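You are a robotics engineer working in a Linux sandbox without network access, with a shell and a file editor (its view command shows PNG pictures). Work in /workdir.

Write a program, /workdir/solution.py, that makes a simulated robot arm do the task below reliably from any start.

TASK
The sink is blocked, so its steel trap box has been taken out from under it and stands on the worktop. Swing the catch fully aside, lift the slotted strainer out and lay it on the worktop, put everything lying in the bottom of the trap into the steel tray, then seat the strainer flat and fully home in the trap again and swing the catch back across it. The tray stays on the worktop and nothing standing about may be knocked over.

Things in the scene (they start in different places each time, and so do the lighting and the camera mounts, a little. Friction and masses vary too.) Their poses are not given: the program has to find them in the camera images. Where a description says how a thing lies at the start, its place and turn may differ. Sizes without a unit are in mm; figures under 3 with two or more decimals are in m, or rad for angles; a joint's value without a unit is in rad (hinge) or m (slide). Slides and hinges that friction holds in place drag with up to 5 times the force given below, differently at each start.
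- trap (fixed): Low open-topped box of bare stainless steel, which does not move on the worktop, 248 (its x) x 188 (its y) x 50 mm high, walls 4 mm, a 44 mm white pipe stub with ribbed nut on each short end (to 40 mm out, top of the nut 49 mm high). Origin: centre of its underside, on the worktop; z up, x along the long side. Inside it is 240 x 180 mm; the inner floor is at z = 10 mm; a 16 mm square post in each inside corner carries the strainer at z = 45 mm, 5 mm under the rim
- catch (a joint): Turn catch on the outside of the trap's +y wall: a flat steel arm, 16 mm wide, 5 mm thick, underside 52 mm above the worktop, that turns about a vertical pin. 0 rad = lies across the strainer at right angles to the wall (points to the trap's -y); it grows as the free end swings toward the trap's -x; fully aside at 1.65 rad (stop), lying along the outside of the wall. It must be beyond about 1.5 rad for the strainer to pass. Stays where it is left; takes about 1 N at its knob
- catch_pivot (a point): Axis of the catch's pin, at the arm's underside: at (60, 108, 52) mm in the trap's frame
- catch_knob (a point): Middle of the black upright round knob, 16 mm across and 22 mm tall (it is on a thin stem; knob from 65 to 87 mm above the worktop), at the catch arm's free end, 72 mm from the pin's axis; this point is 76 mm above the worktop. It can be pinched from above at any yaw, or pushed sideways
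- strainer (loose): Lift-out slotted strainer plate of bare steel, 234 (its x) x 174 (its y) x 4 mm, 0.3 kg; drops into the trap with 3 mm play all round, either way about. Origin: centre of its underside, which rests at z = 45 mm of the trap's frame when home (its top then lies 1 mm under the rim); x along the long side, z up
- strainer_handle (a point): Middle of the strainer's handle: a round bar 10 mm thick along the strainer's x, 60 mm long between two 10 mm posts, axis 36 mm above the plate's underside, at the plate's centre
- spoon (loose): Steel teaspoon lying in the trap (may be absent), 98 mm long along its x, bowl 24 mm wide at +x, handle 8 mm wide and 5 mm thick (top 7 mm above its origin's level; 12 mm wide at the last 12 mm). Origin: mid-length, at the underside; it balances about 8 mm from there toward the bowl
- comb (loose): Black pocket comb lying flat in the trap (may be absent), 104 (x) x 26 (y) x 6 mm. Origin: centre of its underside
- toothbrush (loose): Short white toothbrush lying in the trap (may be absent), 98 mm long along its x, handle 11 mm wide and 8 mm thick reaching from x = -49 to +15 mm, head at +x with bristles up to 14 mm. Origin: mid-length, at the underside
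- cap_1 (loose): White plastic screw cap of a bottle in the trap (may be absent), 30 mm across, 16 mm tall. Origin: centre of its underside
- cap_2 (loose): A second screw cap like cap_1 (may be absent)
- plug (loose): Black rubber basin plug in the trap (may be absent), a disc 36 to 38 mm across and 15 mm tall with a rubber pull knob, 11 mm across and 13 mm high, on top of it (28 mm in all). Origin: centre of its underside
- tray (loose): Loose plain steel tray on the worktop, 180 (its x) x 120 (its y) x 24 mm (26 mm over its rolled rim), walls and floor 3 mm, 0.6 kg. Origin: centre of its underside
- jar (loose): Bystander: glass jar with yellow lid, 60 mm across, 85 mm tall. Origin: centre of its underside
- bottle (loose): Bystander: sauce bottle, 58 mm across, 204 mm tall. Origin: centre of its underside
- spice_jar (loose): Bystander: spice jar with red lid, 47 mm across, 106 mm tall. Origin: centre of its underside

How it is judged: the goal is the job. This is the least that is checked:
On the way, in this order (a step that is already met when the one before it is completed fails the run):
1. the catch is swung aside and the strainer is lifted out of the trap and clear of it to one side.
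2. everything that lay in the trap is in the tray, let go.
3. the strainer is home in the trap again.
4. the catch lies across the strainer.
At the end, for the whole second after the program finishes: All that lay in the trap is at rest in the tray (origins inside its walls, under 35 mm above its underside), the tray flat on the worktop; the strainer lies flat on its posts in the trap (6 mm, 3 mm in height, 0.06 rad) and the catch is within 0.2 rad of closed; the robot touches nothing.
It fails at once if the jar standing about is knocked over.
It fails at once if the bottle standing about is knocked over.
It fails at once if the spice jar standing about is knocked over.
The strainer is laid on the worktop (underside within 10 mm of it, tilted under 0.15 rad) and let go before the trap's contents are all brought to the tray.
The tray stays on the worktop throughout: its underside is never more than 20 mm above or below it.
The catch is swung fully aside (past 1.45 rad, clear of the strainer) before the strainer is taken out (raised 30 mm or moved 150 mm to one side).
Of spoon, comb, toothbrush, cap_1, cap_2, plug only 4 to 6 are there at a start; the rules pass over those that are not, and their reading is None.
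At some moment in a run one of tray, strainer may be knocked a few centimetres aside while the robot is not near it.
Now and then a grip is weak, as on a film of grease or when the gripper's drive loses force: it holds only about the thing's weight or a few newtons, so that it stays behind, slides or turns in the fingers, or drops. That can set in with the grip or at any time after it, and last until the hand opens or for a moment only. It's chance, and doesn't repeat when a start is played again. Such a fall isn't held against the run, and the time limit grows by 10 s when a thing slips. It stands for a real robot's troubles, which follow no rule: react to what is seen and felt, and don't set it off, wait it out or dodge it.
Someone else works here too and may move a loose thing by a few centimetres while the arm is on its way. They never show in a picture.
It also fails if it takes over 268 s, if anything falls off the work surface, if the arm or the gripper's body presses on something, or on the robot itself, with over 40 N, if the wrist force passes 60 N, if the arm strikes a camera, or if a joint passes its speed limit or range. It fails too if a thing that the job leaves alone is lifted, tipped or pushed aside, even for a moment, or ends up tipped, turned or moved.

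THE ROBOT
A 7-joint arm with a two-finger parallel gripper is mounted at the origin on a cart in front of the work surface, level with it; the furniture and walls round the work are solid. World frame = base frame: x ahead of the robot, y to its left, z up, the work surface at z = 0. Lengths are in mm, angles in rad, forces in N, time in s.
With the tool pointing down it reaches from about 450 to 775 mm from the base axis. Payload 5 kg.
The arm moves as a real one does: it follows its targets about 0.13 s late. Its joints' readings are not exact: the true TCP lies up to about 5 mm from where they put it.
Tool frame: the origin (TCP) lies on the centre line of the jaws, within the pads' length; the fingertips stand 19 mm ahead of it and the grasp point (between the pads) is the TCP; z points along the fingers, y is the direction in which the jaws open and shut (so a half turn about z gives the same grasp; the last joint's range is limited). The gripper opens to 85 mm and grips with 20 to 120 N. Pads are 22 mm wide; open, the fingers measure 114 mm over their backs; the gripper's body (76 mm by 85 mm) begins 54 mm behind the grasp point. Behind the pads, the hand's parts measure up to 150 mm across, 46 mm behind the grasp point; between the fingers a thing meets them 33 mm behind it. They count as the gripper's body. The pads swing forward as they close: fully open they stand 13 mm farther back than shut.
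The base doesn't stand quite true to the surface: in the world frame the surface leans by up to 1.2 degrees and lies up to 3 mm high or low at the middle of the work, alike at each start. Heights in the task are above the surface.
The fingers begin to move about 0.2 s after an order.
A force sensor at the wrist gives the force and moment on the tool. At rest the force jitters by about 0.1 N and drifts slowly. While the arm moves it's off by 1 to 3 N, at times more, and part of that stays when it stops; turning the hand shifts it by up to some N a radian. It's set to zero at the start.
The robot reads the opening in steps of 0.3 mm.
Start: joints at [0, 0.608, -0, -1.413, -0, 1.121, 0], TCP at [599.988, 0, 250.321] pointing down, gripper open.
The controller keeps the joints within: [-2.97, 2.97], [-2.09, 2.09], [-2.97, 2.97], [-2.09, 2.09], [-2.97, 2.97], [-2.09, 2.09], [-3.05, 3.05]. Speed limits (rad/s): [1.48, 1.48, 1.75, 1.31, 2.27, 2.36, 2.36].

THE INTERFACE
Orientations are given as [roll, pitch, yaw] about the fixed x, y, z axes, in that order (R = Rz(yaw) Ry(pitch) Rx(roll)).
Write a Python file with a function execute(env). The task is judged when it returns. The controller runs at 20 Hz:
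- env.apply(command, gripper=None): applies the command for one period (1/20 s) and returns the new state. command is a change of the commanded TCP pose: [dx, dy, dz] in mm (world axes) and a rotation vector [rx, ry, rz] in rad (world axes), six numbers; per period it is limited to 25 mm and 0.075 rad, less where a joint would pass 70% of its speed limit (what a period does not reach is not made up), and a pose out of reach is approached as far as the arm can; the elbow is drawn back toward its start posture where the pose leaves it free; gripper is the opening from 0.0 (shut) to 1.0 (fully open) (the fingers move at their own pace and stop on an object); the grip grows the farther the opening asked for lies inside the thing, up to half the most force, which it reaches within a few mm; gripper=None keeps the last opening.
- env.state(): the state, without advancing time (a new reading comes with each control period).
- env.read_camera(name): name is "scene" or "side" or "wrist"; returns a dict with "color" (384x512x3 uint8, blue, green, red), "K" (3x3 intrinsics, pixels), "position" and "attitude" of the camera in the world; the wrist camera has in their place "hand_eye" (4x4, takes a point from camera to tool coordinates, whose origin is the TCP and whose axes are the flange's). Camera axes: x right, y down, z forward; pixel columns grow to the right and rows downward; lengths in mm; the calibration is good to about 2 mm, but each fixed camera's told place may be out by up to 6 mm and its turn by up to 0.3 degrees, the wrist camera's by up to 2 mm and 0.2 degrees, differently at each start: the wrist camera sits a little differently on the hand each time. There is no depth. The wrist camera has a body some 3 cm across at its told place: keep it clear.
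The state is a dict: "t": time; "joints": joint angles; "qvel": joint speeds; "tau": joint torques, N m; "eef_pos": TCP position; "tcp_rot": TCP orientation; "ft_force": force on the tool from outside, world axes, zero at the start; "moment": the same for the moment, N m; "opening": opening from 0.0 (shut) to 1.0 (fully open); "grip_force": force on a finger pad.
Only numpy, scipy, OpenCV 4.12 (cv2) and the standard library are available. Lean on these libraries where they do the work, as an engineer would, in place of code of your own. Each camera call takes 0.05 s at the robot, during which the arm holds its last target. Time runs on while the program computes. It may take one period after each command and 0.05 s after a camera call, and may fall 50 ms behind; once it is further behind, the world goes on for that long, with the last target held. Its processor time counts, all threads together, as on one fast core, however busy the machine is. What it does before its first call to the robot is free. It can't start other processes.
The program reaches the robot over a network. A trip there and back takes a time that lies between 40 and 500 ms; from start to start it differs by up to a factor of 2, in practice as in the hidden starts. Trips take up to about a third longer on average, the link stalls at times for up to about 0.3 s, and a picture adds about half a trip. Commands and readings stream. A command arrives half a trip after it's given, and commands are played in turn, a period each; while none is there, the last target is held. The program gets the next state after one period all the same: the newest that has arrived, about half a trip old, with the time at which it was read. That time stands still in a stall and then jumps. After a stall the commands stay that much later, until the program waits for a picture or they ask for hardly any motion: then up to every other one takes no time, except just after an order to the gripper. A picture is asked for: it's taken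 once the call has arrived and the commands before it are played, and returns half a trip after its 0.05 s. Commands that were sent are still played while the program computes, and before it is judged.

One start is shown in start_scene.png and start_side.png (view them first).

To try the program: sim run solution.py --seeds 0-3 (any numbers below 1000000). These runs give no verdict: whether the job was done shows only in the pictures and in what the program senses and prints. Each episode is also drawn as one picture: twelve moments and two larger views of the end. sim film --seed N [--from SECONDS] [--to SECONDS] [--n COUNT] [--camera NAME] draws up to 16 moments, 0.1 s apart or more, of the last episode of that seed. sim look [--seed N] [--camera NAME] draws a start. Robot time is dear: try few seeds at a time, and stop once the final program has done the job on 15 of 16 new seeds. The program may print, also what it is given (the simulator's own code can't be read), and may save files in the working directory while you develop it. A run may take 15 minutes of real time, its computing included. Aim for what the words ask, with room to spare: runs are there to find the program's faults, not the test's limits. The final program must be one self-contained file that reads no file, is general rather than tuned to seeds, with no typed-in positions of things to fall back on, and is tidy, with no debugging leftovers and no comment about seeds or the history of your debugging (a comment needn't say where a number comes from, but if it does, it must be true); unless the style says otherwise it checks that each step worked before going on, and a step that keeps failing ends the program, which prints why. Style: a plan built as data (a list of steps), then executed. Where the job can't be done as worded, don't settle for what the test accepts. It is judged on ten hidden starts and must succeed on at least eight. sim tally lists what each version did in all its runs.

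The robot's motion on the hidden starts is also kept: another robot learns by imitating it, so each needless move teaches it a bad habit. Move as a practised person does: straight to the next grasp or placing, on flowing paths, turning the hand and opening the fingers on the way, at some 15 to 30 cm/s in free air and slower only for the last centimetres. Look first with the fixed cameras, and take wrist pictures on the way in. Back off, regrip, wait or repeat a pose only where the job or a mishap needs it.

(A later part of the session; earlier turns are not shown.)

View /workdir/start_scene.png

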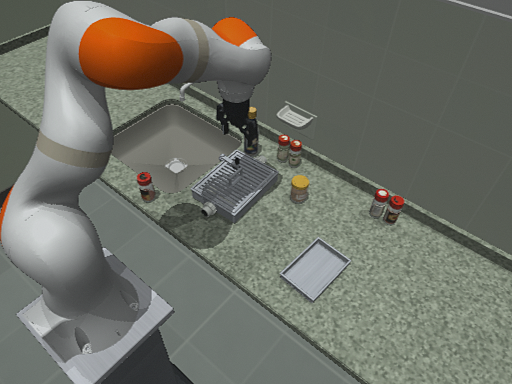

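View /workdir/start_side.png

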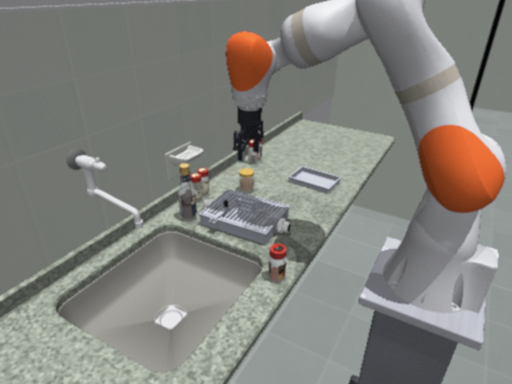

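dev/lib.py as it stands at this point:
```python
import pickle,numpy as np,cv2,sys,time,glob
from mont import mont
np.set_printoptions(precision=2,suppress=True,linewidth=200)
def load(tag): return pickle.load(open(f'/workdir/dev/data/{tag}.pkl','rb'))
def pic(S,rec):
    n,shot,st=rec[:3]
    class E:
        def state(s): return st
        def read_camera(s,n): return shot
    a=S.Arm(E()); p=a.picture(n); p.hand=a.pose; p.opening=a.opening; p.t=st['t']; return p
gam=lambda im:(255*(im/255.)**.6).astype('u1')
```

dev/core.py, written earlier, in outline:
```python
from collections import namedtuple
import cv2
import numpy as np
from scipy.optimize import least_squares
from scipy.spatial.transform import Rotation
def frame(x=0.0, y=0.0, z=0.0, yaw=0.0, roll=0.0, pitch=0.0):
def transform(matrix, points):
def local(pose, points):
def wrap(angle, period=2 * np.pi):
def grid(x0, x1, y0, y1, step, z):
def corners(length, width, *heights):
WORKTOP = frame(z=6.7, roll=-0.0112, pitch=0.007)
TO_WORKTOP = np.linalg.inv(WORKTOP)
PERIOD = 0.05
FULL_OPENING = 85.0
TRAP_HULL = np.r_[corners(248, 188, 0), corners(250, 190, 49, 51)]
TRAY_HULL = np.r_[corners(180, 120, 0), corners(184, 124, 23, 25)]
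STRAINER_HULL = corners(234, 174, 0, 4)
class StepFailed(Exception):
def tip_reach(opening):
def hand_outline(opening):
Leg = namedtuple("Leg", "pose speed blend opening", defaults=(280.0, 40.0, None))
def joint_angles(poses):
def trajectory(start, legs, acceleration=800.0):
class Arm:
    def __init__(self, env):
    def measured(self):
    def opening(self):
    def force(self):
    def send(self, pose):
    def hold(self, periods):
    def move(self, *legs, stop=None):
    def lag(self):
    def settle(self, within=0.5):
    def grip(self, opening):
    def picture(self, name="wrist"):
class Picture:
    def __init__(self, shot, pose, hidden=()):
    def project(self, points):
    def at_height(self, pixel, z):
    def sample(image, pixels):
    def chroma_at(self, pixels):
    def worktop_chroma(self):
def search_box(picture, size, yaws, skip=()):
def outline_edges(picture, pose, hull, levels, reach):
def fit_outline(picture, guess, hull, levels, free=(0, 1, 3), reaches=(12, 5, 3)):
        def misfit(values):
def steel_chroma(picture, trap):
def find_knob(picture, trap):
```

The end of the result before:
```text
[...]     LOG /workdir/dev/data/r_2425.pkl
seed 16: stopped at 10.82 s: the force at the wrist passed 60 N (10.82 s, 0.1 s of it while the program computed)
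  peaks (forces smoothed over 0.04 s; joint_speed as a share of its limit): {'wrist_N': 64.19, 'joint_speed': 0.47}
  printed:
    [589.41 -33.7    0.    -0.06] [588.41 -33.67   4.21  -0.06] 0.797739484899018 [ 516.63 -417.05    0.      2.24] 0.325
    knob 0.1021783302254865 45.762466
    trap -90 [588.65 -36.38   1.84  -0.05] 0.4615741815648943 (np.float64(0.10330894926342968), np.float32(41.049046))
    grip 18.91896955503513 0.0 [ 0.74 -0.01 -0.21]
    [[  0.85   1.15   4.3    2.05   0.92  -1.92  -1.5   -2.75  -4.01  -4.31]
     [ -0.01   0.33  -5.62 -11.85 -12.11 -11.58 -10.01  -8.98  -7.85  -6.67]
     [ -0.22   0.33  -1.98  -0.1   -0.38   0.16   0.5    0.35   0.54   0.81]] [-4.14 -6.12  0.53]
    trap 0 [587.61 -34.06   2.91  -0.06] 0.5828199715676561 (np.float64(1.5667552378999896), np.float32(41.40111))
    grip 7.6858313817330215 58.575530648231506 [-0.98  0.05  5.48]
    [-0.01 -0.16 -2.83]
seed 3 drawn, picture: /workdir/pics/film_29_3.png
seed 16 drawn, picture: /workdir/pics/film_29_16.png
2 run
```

```bash
cd /workdir/dev; cat > t8.py <<'E'
from lib import *
import core as S
r=load(sys.argv[1]);ims=[]
for rec in r['pics'][4:]:
    p=pic(S,rec);ims.append(p.color)
mont(ims[:12],3,'o.png',1.3)
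E
python3 t8.py ex2_3
```

View /workdir/dev/o.png

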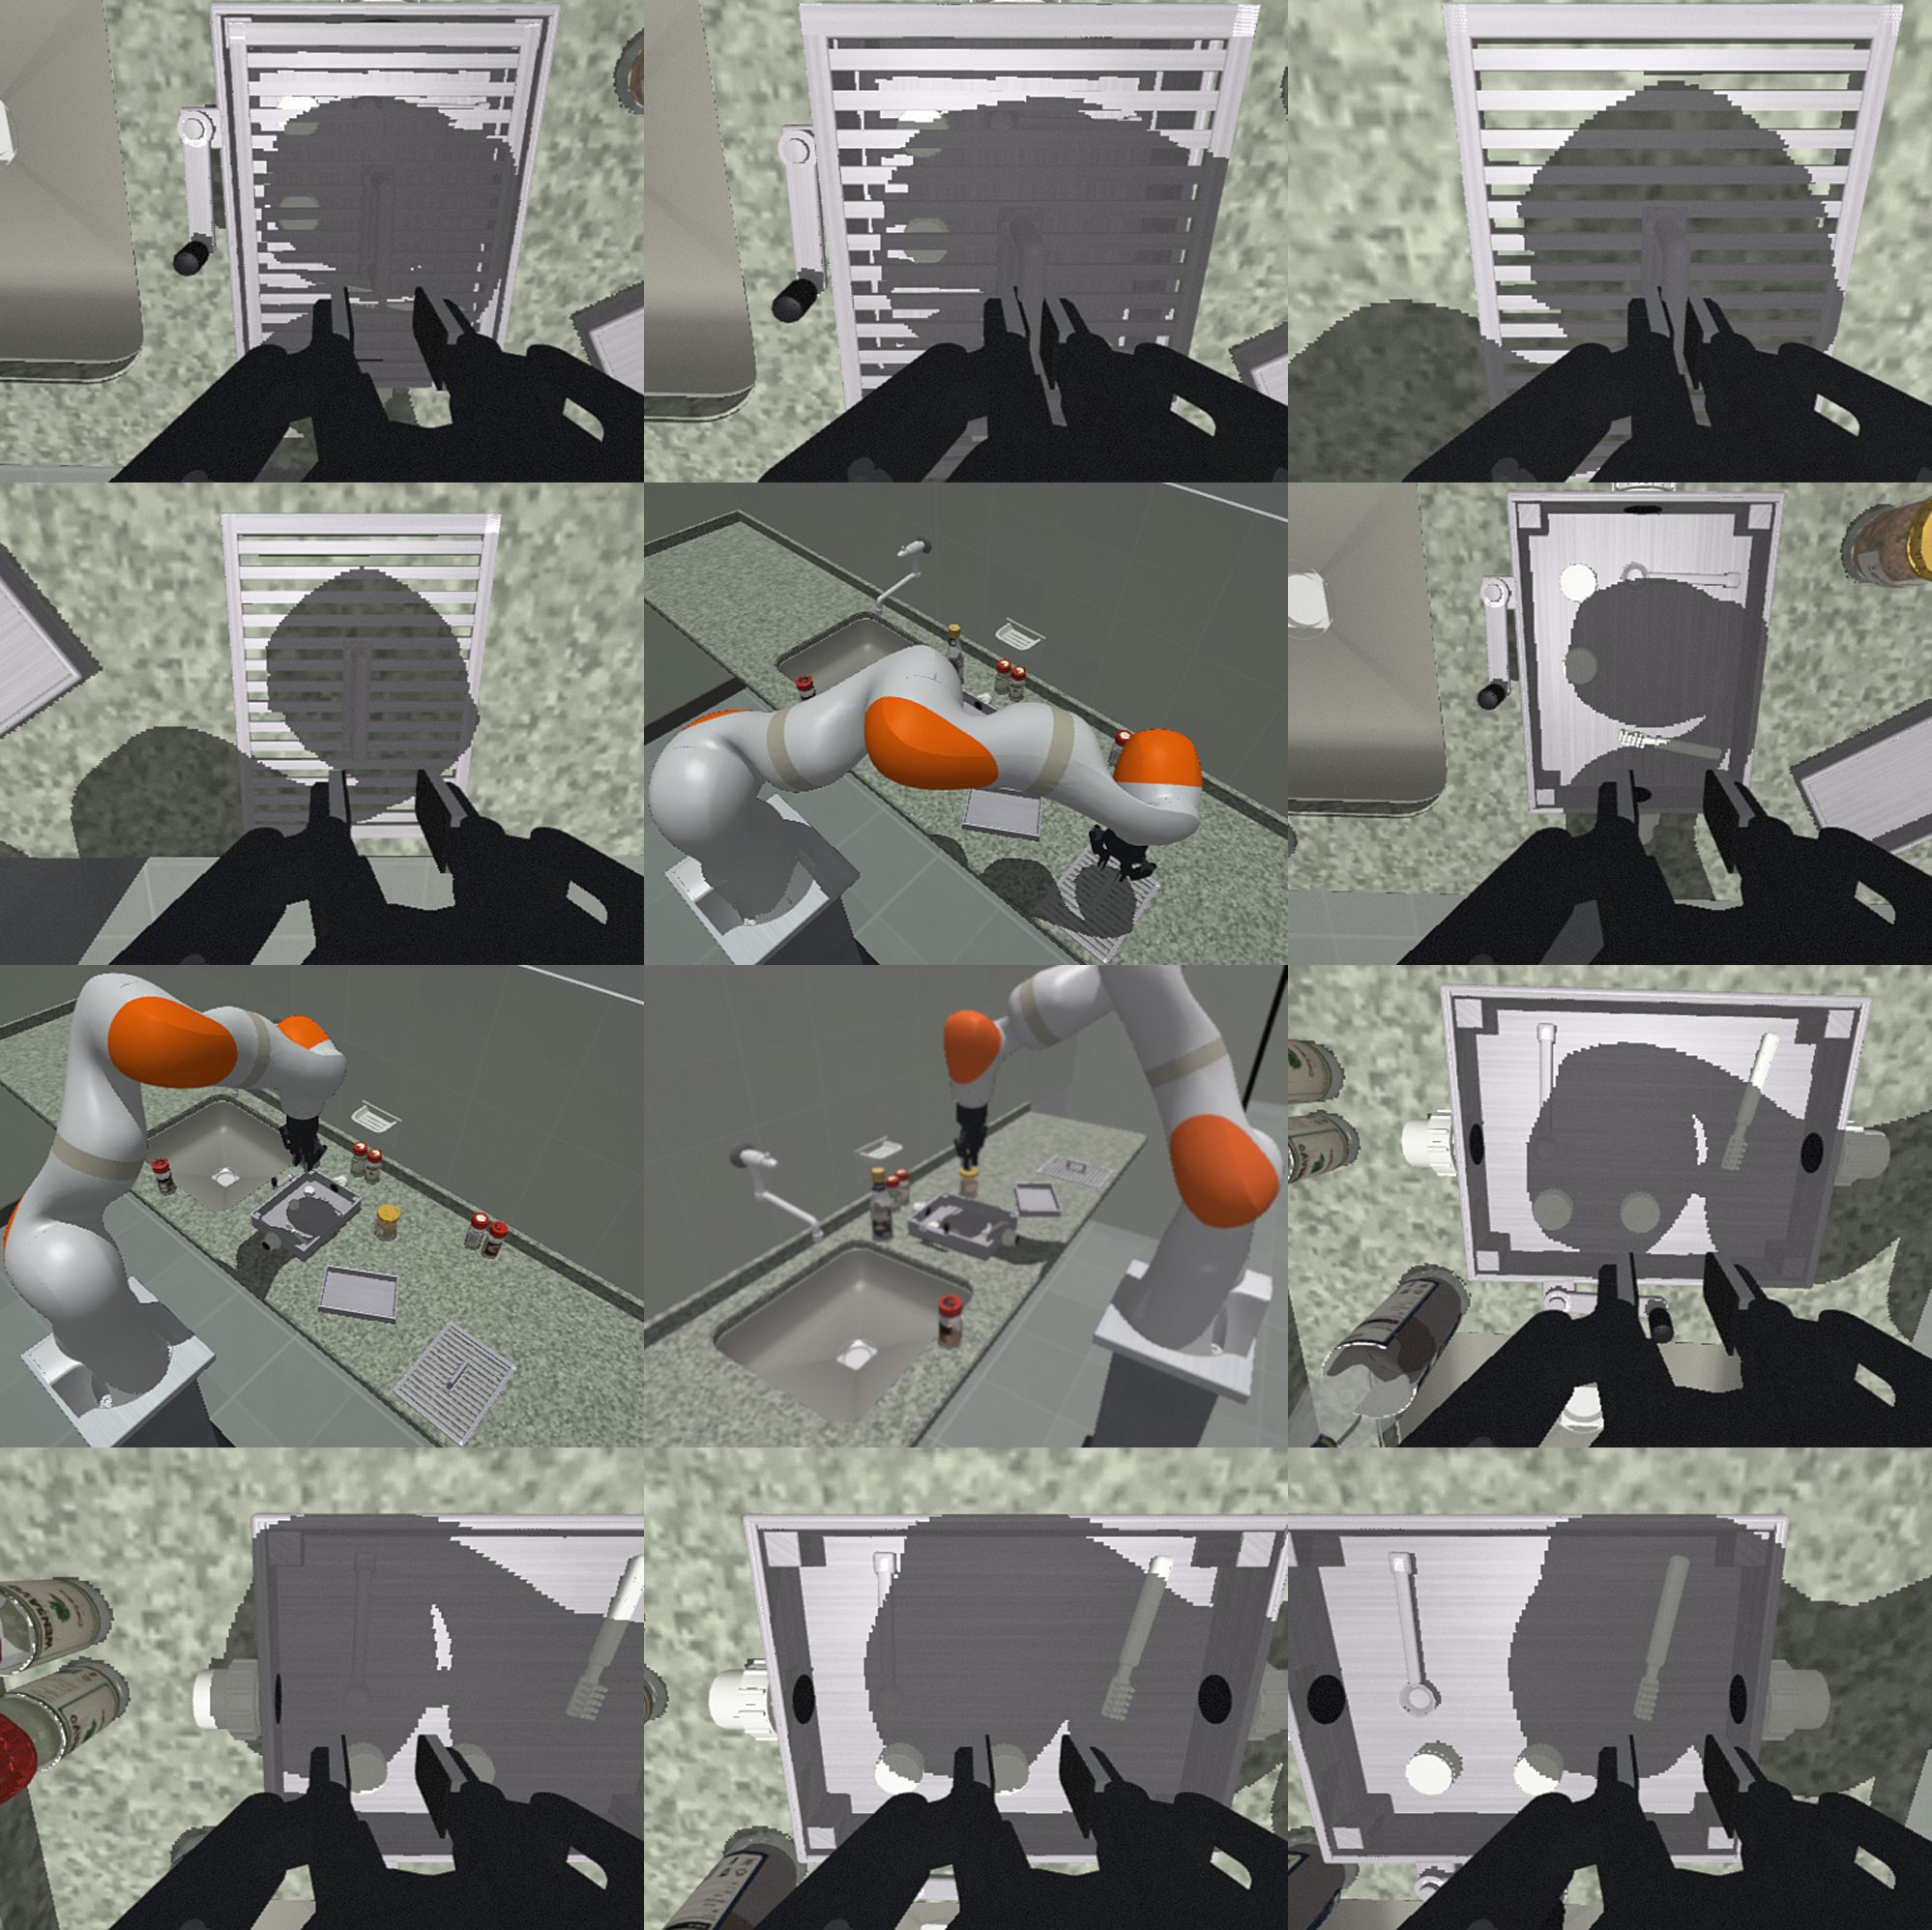

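```bash
cd /workdir/dev; cat > t9.py <<'E'
from lib import *
import core as S
r=load('ex2_3');ims=[]
trap=np.array([597.5,-30.5,0,.04])
G=S.transform(S.frame(*trap),S.grid(-130,130,-100,100,.5,14))[::-1,::-1]
for i in (9,12,13,15):
    p=pic(S,r['pics'][i]);uv=p.project(G)
    L=np.log(np.nan_to_num(p.sample(p.grey,uv),nan=90)+4);c=np.nan_to_num(p.sample(p.chroma,uv))
    hp=cv2.GaussianBlur(L,(0,0),1.2);m=cv2.medianBlur(np.clip((hp-3.5)*120,0,255).astype('u1'),41).astype('f')/120+3.5
    ims+=[np.clip((L-3.5)*120,0,255),np.clip((hp-m)*900+128,0,255),np.clip(cv2.GaussianBlur(c,(0,0),1.5)*1500+128,0,255)]
ims=[i.astype('u1') for i in ims]
mont([ims[i*3+j] for j in range(3) for i in range(4)],4,'o.png',1.2)
E
python3 t9.py
```

View /workdir/dev/o.png

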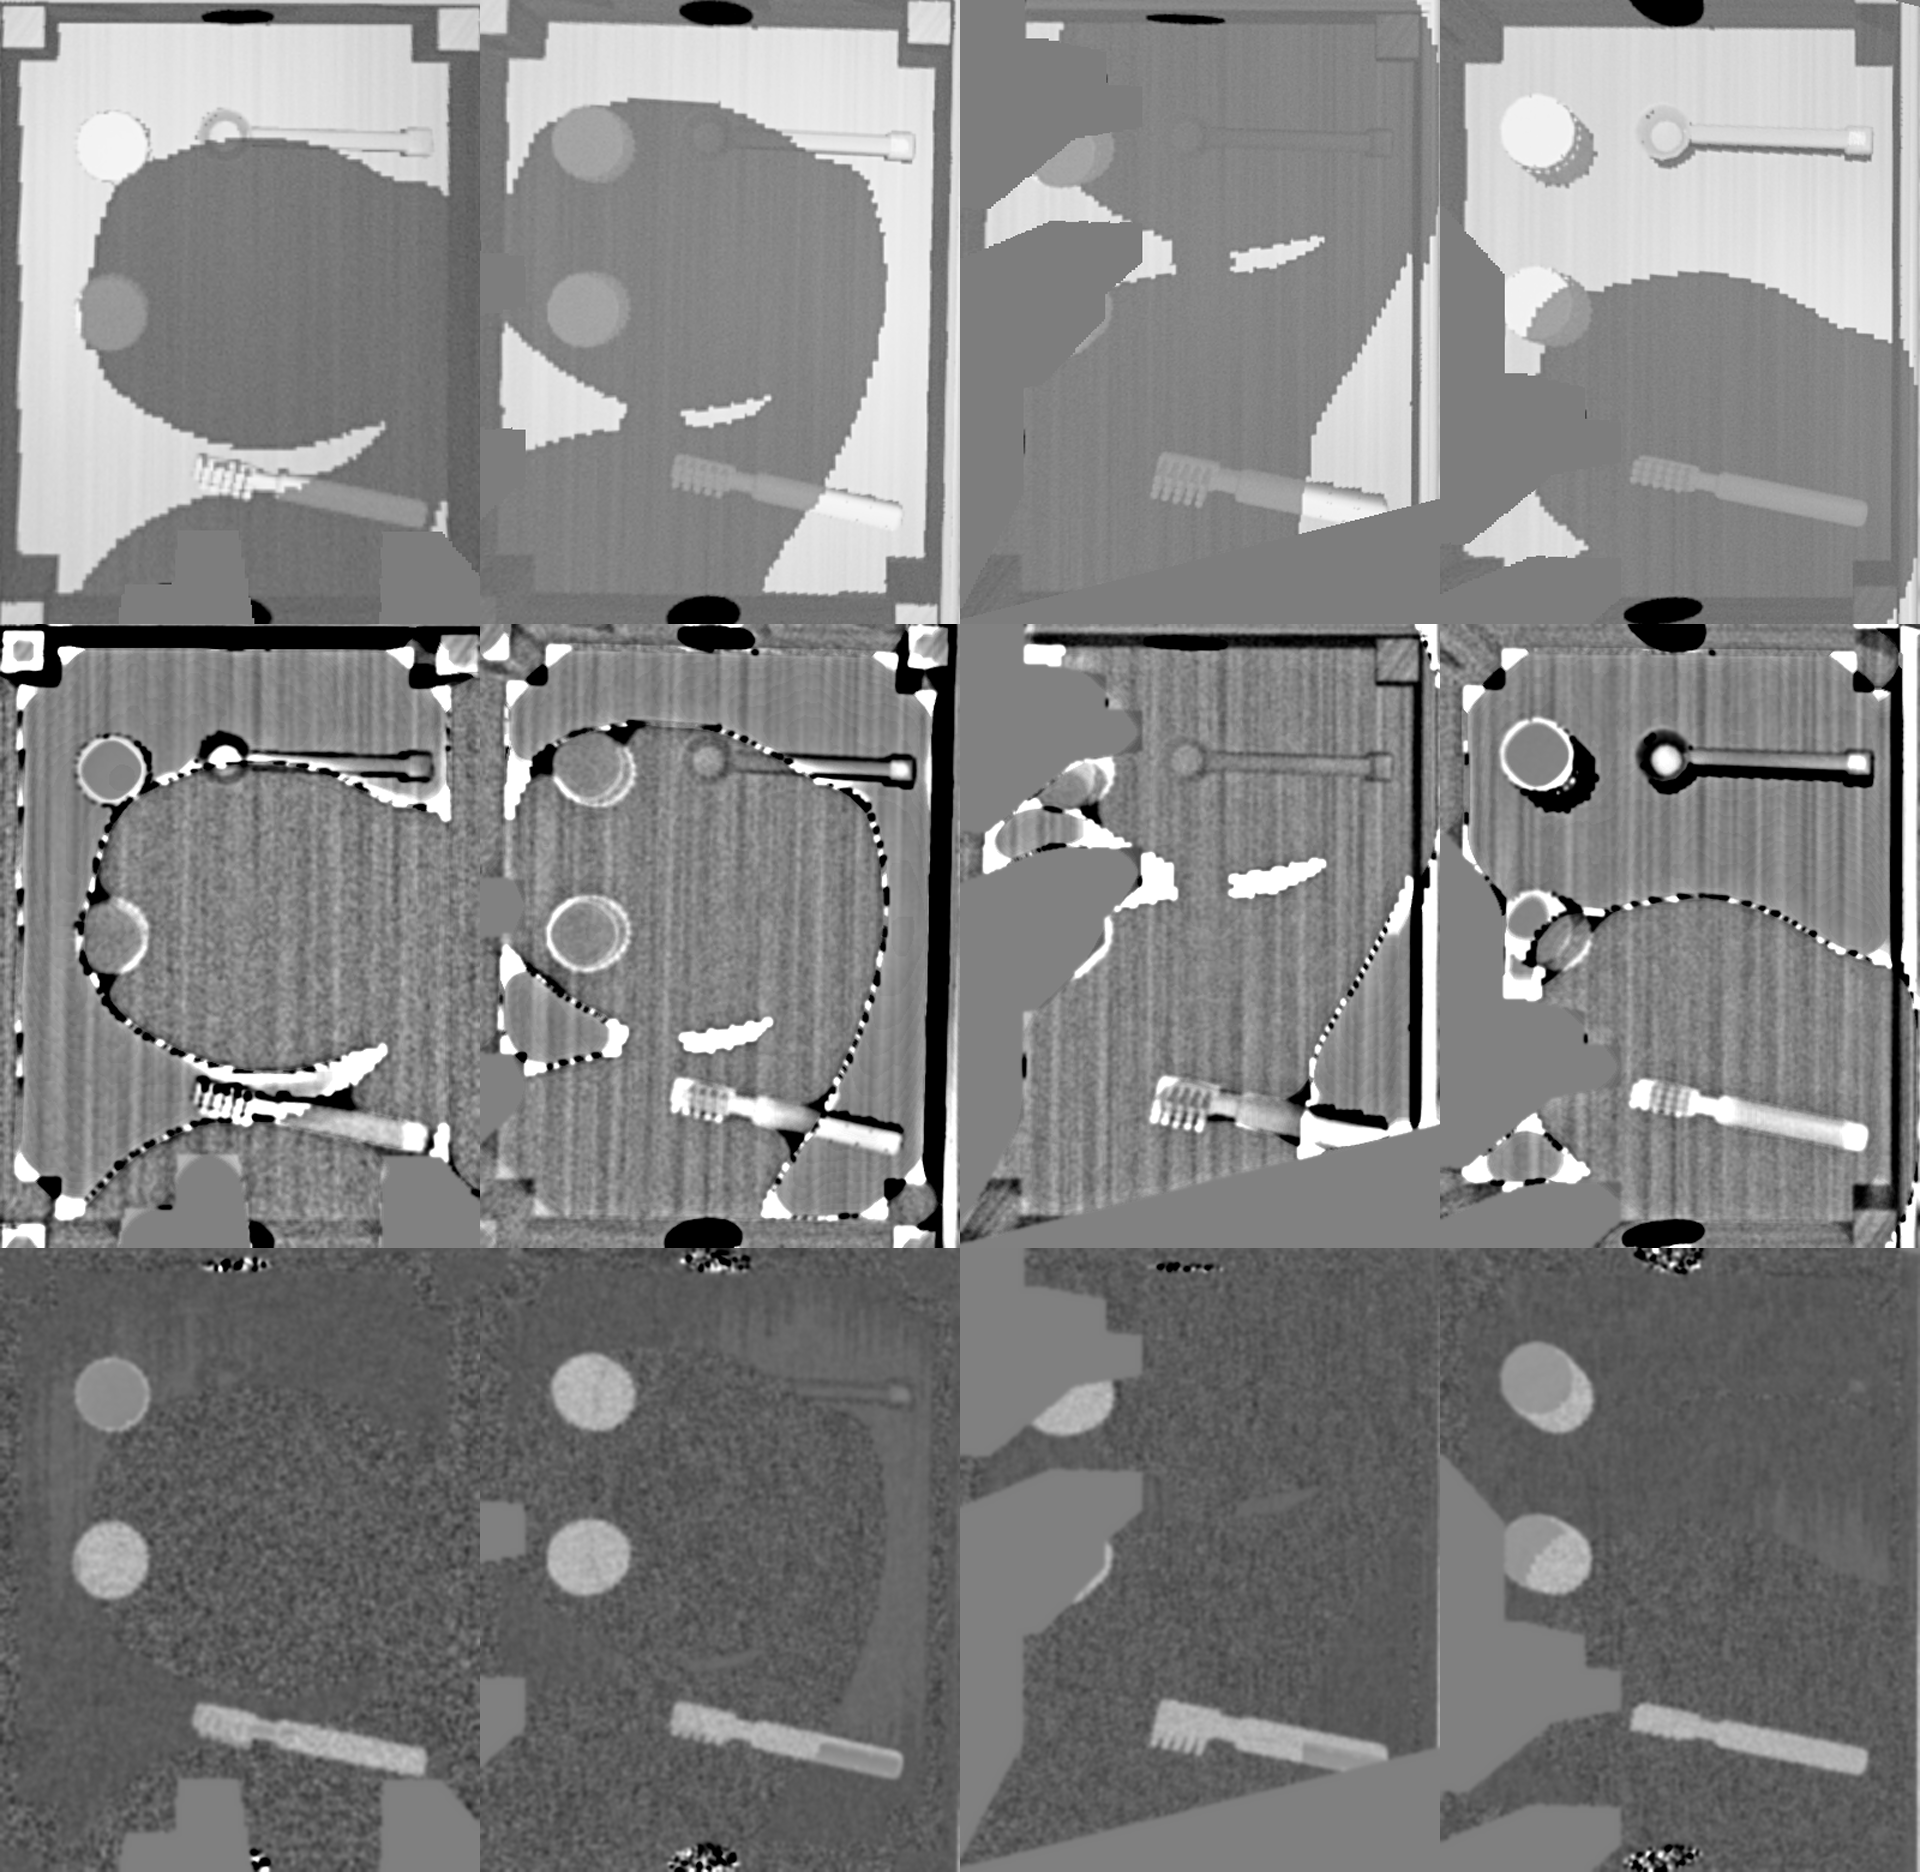

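```bash
cd /workdir/dev; cat > t10.py <<'E'
from lib import *
import core as S
r=load('ex2_3')
for s in r['steps']:
    if 9.15<s[2]['t']<9.45: print(round(s[2]['t'],2),s[2]['eef_pos'].round(), np.linalg.norm(s[2]['eef_pos']-[504,-319,8]).round())
np.set_printoptions(precision=3)
out={}
for s in range(24):
    d=load(f'start_{s}');sc,sd,w=[pic(S,(c,d[c],d['state'])) for c in('scene','side','wrist')]
    _,t0=S.search_box(sc,(248,188,50),np.arange(-.5,.51,.06))
    LS=S.steel_chroma(sc,t0),sc.worktop_chroma();LW=S.steel_chroma(w,t0),w.worktop_chroma()
    t0,_=S.fit_outline(sc,t0,S.TRAP_HULL,LS);tr,q=S.fit_outline(w,t0,S.TRAP_HULL,LW,(0,1,2,3))
    L=np.log(w.color.astype('f')+4);ab=np.dstack([L[...,2]-L[...,1],L[...,0]-L[...,1]])
    def col(P):
        uv=w.project(S.transform(S.frame(*tr),P));g=w.sample(w.grey,uv);k=g>35
        return np.array([np.median(w.sample(np.ascontiguousarray(ab[...,i]),uv)[k]) for i in(0,1)]),np.nanpercentile(g,[10,90]).round()
    st,sg=col(S.grid(-90,90,-70,70,4,50));wh,wg=col(S.grid(128,140,-12,12,1,45));tp,tg=col(S.grid(-60,90,-150,-110,2,0))
    print(s,tr,round(q,2),'steel',st,sg,'white-steel',wh-st,wg,'top-white',tp-wh,tg,np.round(S.find_knob(w,tr),2))
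E
python3 t10.py 2>&1 | grep -v Warn
```

```text
9.17 [596. -30. 128.] 326.0
9.22 [593. -33. 128.] 323.0
9.27 [589. -37. 128.] 318.0
9.32 [584. -43. 128.] 312.0
9.37 [577. -50. 128.] 304.0
9.42 [569. -58. 128.] 294.0
0 [ 542.3   -117.735   -2.149   -0.189] 0.61 steel [-0.027  0.035] [ 65. 146.] white-steel [ 0.005 -0.047] [146. 196.] top-white [-0.01  0.04] [ 73. 144.] [ 0.15 11.83]
1 [552.265 -61.027   3.223   0.183] 0.73 steel [-0.    -0.007] [ 83. 153.] white-steel [-0.002 -0.073] [152. 198.] top-white [-0.01  -0.043] [106. 146.] [ 0.04 46.9 ]
2 [574.541 -40.657   2.798  -0.161] 0.79 steel [-0.003  0.012] [ 68. 144.] white-steel [-0.001 -0.031] [125. 206.] top-white [-0.028 -0.082] [ 52. 129.] [ 0.09 20.17]
3 [598.462 -28.02    3.533   0.037] 0.81 steel [0.021 0.026] [ 76. 181.] white-steel [-0.028 -0.067] [154. 235.] top-white [-0.032 -0.069] [123. 173.] [ 0.02 19.36]
4 [564.707 -30.541   1.317  -0.162] 0.76 steel [0.016 0.066] [ 71. 153.] white-steel [-0.016 -0.064] [145. 200.] top-white [-0.037 -0.1  ] [ 98. 159.] [ 0.09 34.54]
5 [619.113 -24.939   2.048  -0.084] 0.83 steel [0.037 0.039] [ 87. 216.] white-steel [-0.05  -0.021] [136. 226.] top-white [-0.013 -0.141] [127. 183.] [ 0.02 28.89]
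6 [570.89   47.58    4.838  -0.046] 0.63 steel [0.013 0.053] [ 70. 150.] white-steel [-0.016 -0.051] [119. 163.] top-white [-0.052 -0.106] [ 77. 124.] [ 0.16 23.61]
7 [589.591  21.384   3.886  -0.104] 0.78 steel [-0.013  0.002] [ 56. 140.] white-steel [0.019 0.007] [146. 216.] top-white [-0.041 -0.11 ] [100. 140.] [ 0.05 20.43]
8 [ 546.515 -110.045    1.515    0.117] 0.72 steel [0.023 0.01 ] [ 76. 193.] white-steel [ 0.019 -0.098] [116. 152.] top-white [-0.033 -0.043] [ 83. 202.] [ 0.12 16.63]
9 [599.871 -10.475   3.625   0.114] 0.79 steel [-0.03   0.016] [ 76. 156.] white-steel [ 0.035 -0.02 ] [109. 184.] top-white [-0.044 -0.099] [109. 139.] [ 0.12 56.43]
10 [ 569.195 -100.791   -2.083   -0.136] 0.65 steel [-0.006  0.025] [ 82. 178.] white-steel [ 0.056 -0.054] [147. 218.] top-white [-0.067 -0.031] [ 84. 150.] [ 0.1  30.71]
11 [619.426 -40.011   2.887  -0.185] 0.83 steel [0.003 0.022] [ 95. 159.] white-steel [ 0.002 -0.055] [ 75. 202.] top-white [-0.022 -0.059] [ 65. 146.] [ 0.03 22.86]
12 [591.58   18.882   4.421  -0.126] 0.77 steel [-0.047  0.008] [ 87. 212.] white-steel [ 0.034 -0.005] [142. 219.] top-white [-0.04  -0.094] [116. 151.] [ 0.07 21.67]
13 [616.921 -32.498   4.104  -0.093] 0.83 steel [-0.049 -0.007] [ 89. 200.] white-steel [ 0.041 -0.022] [147. 233.] top-white [-0.041 -0.058] [ 95. 185.] [ 0.02 37.41]
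14 [530.825 -46.624   3.552   0.148] 0.53 steel [0.009 0.038] [ 83. 196.] white-steel [ 0.006 -0.065] [104. 189.] top-white [-0.04  -0.071] [108. 160.] [ 0.05 59.28]
15 [509.243 -41.113   4.673  -0.178] 0.51 steel [-0.007  0.019] [ 75. 167.] white-steel [ 0.01  -0.007] [124. 181.] top-white [-0.033 -0.103] [ 66. 170.] [ 0.05 46.16]
16 [588.394 -33.67    4.202  -0.058] 0.8 steel [-0.04  -0.014] [ 75. 144.] white-steel [0.034 0.024] [118. 194.] top-white [-0.035 -0.111] [107. 145.] [ 0.1  45.76]
17 [ 515.345 -169.917   -2.076   -0.051] 0.47 steel [ 0.014 -0.018] [ 66. 161.] white-steel [ 0.003 -0.071] [120. 206.] top-white [-0.005  0.071] [ 55. 156.] [ 0.04 29.35]
18 [570.842 -42.113   4.398  -0.165] 0.78 steel [-0.018  0.009] [ 73. 169.] white-steel [ 0.019 -0.057] [ 93. 107.] top-white [-0.026 -0.072] [ 96. 161.] [ 0.14 11.2 ]
19 [574.245 -14.291   3.011  -0.175] 0.75 steel [-0.016 -0.003] [ 88. 206.] white-steel [-0.005 -0.014] [175. 240.] top-white [-0.015 -0.083] [129. 180.] [ 0.05 17.29]
20 [555.506 -66.766   4.017   0.013] 0.78 steel [-0.004  0.037] [ 80. 163.] white-steel [-0.028 -0.08 ] [139. 218.] top-white [-0.002 -0.058] [ 93. 154.] [ 0.06 34.54]
21 [533.843  64.012   4.827  -0.161] 0.5 steel [-0.006  0.028] [ 65. 162.] white-steel [-0.006 -0.028] [134. 217.] top-white [-0.026 -0.102] [118. 149.] [ 0.07 18.99]
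22 [531.41   21.488   3.284   0.066] 0.61 steel [-0.017  0.023] [ 71. 186.] white-steel [ 0.006 -0.001] [173. 199.] top-white [-0.024 -0.135] [ 66. 127.] [ 0.06 31.42]
23 [516.676 -72.228   2.799  -0.151] 0.54 steel [0.037 0.018] [ 80. 185.] white-steel [-0.004 -0.082] [149. 231.] top-white [-0.03  -0.059] [ 77. 172.] [ 0.09 29.29]
```

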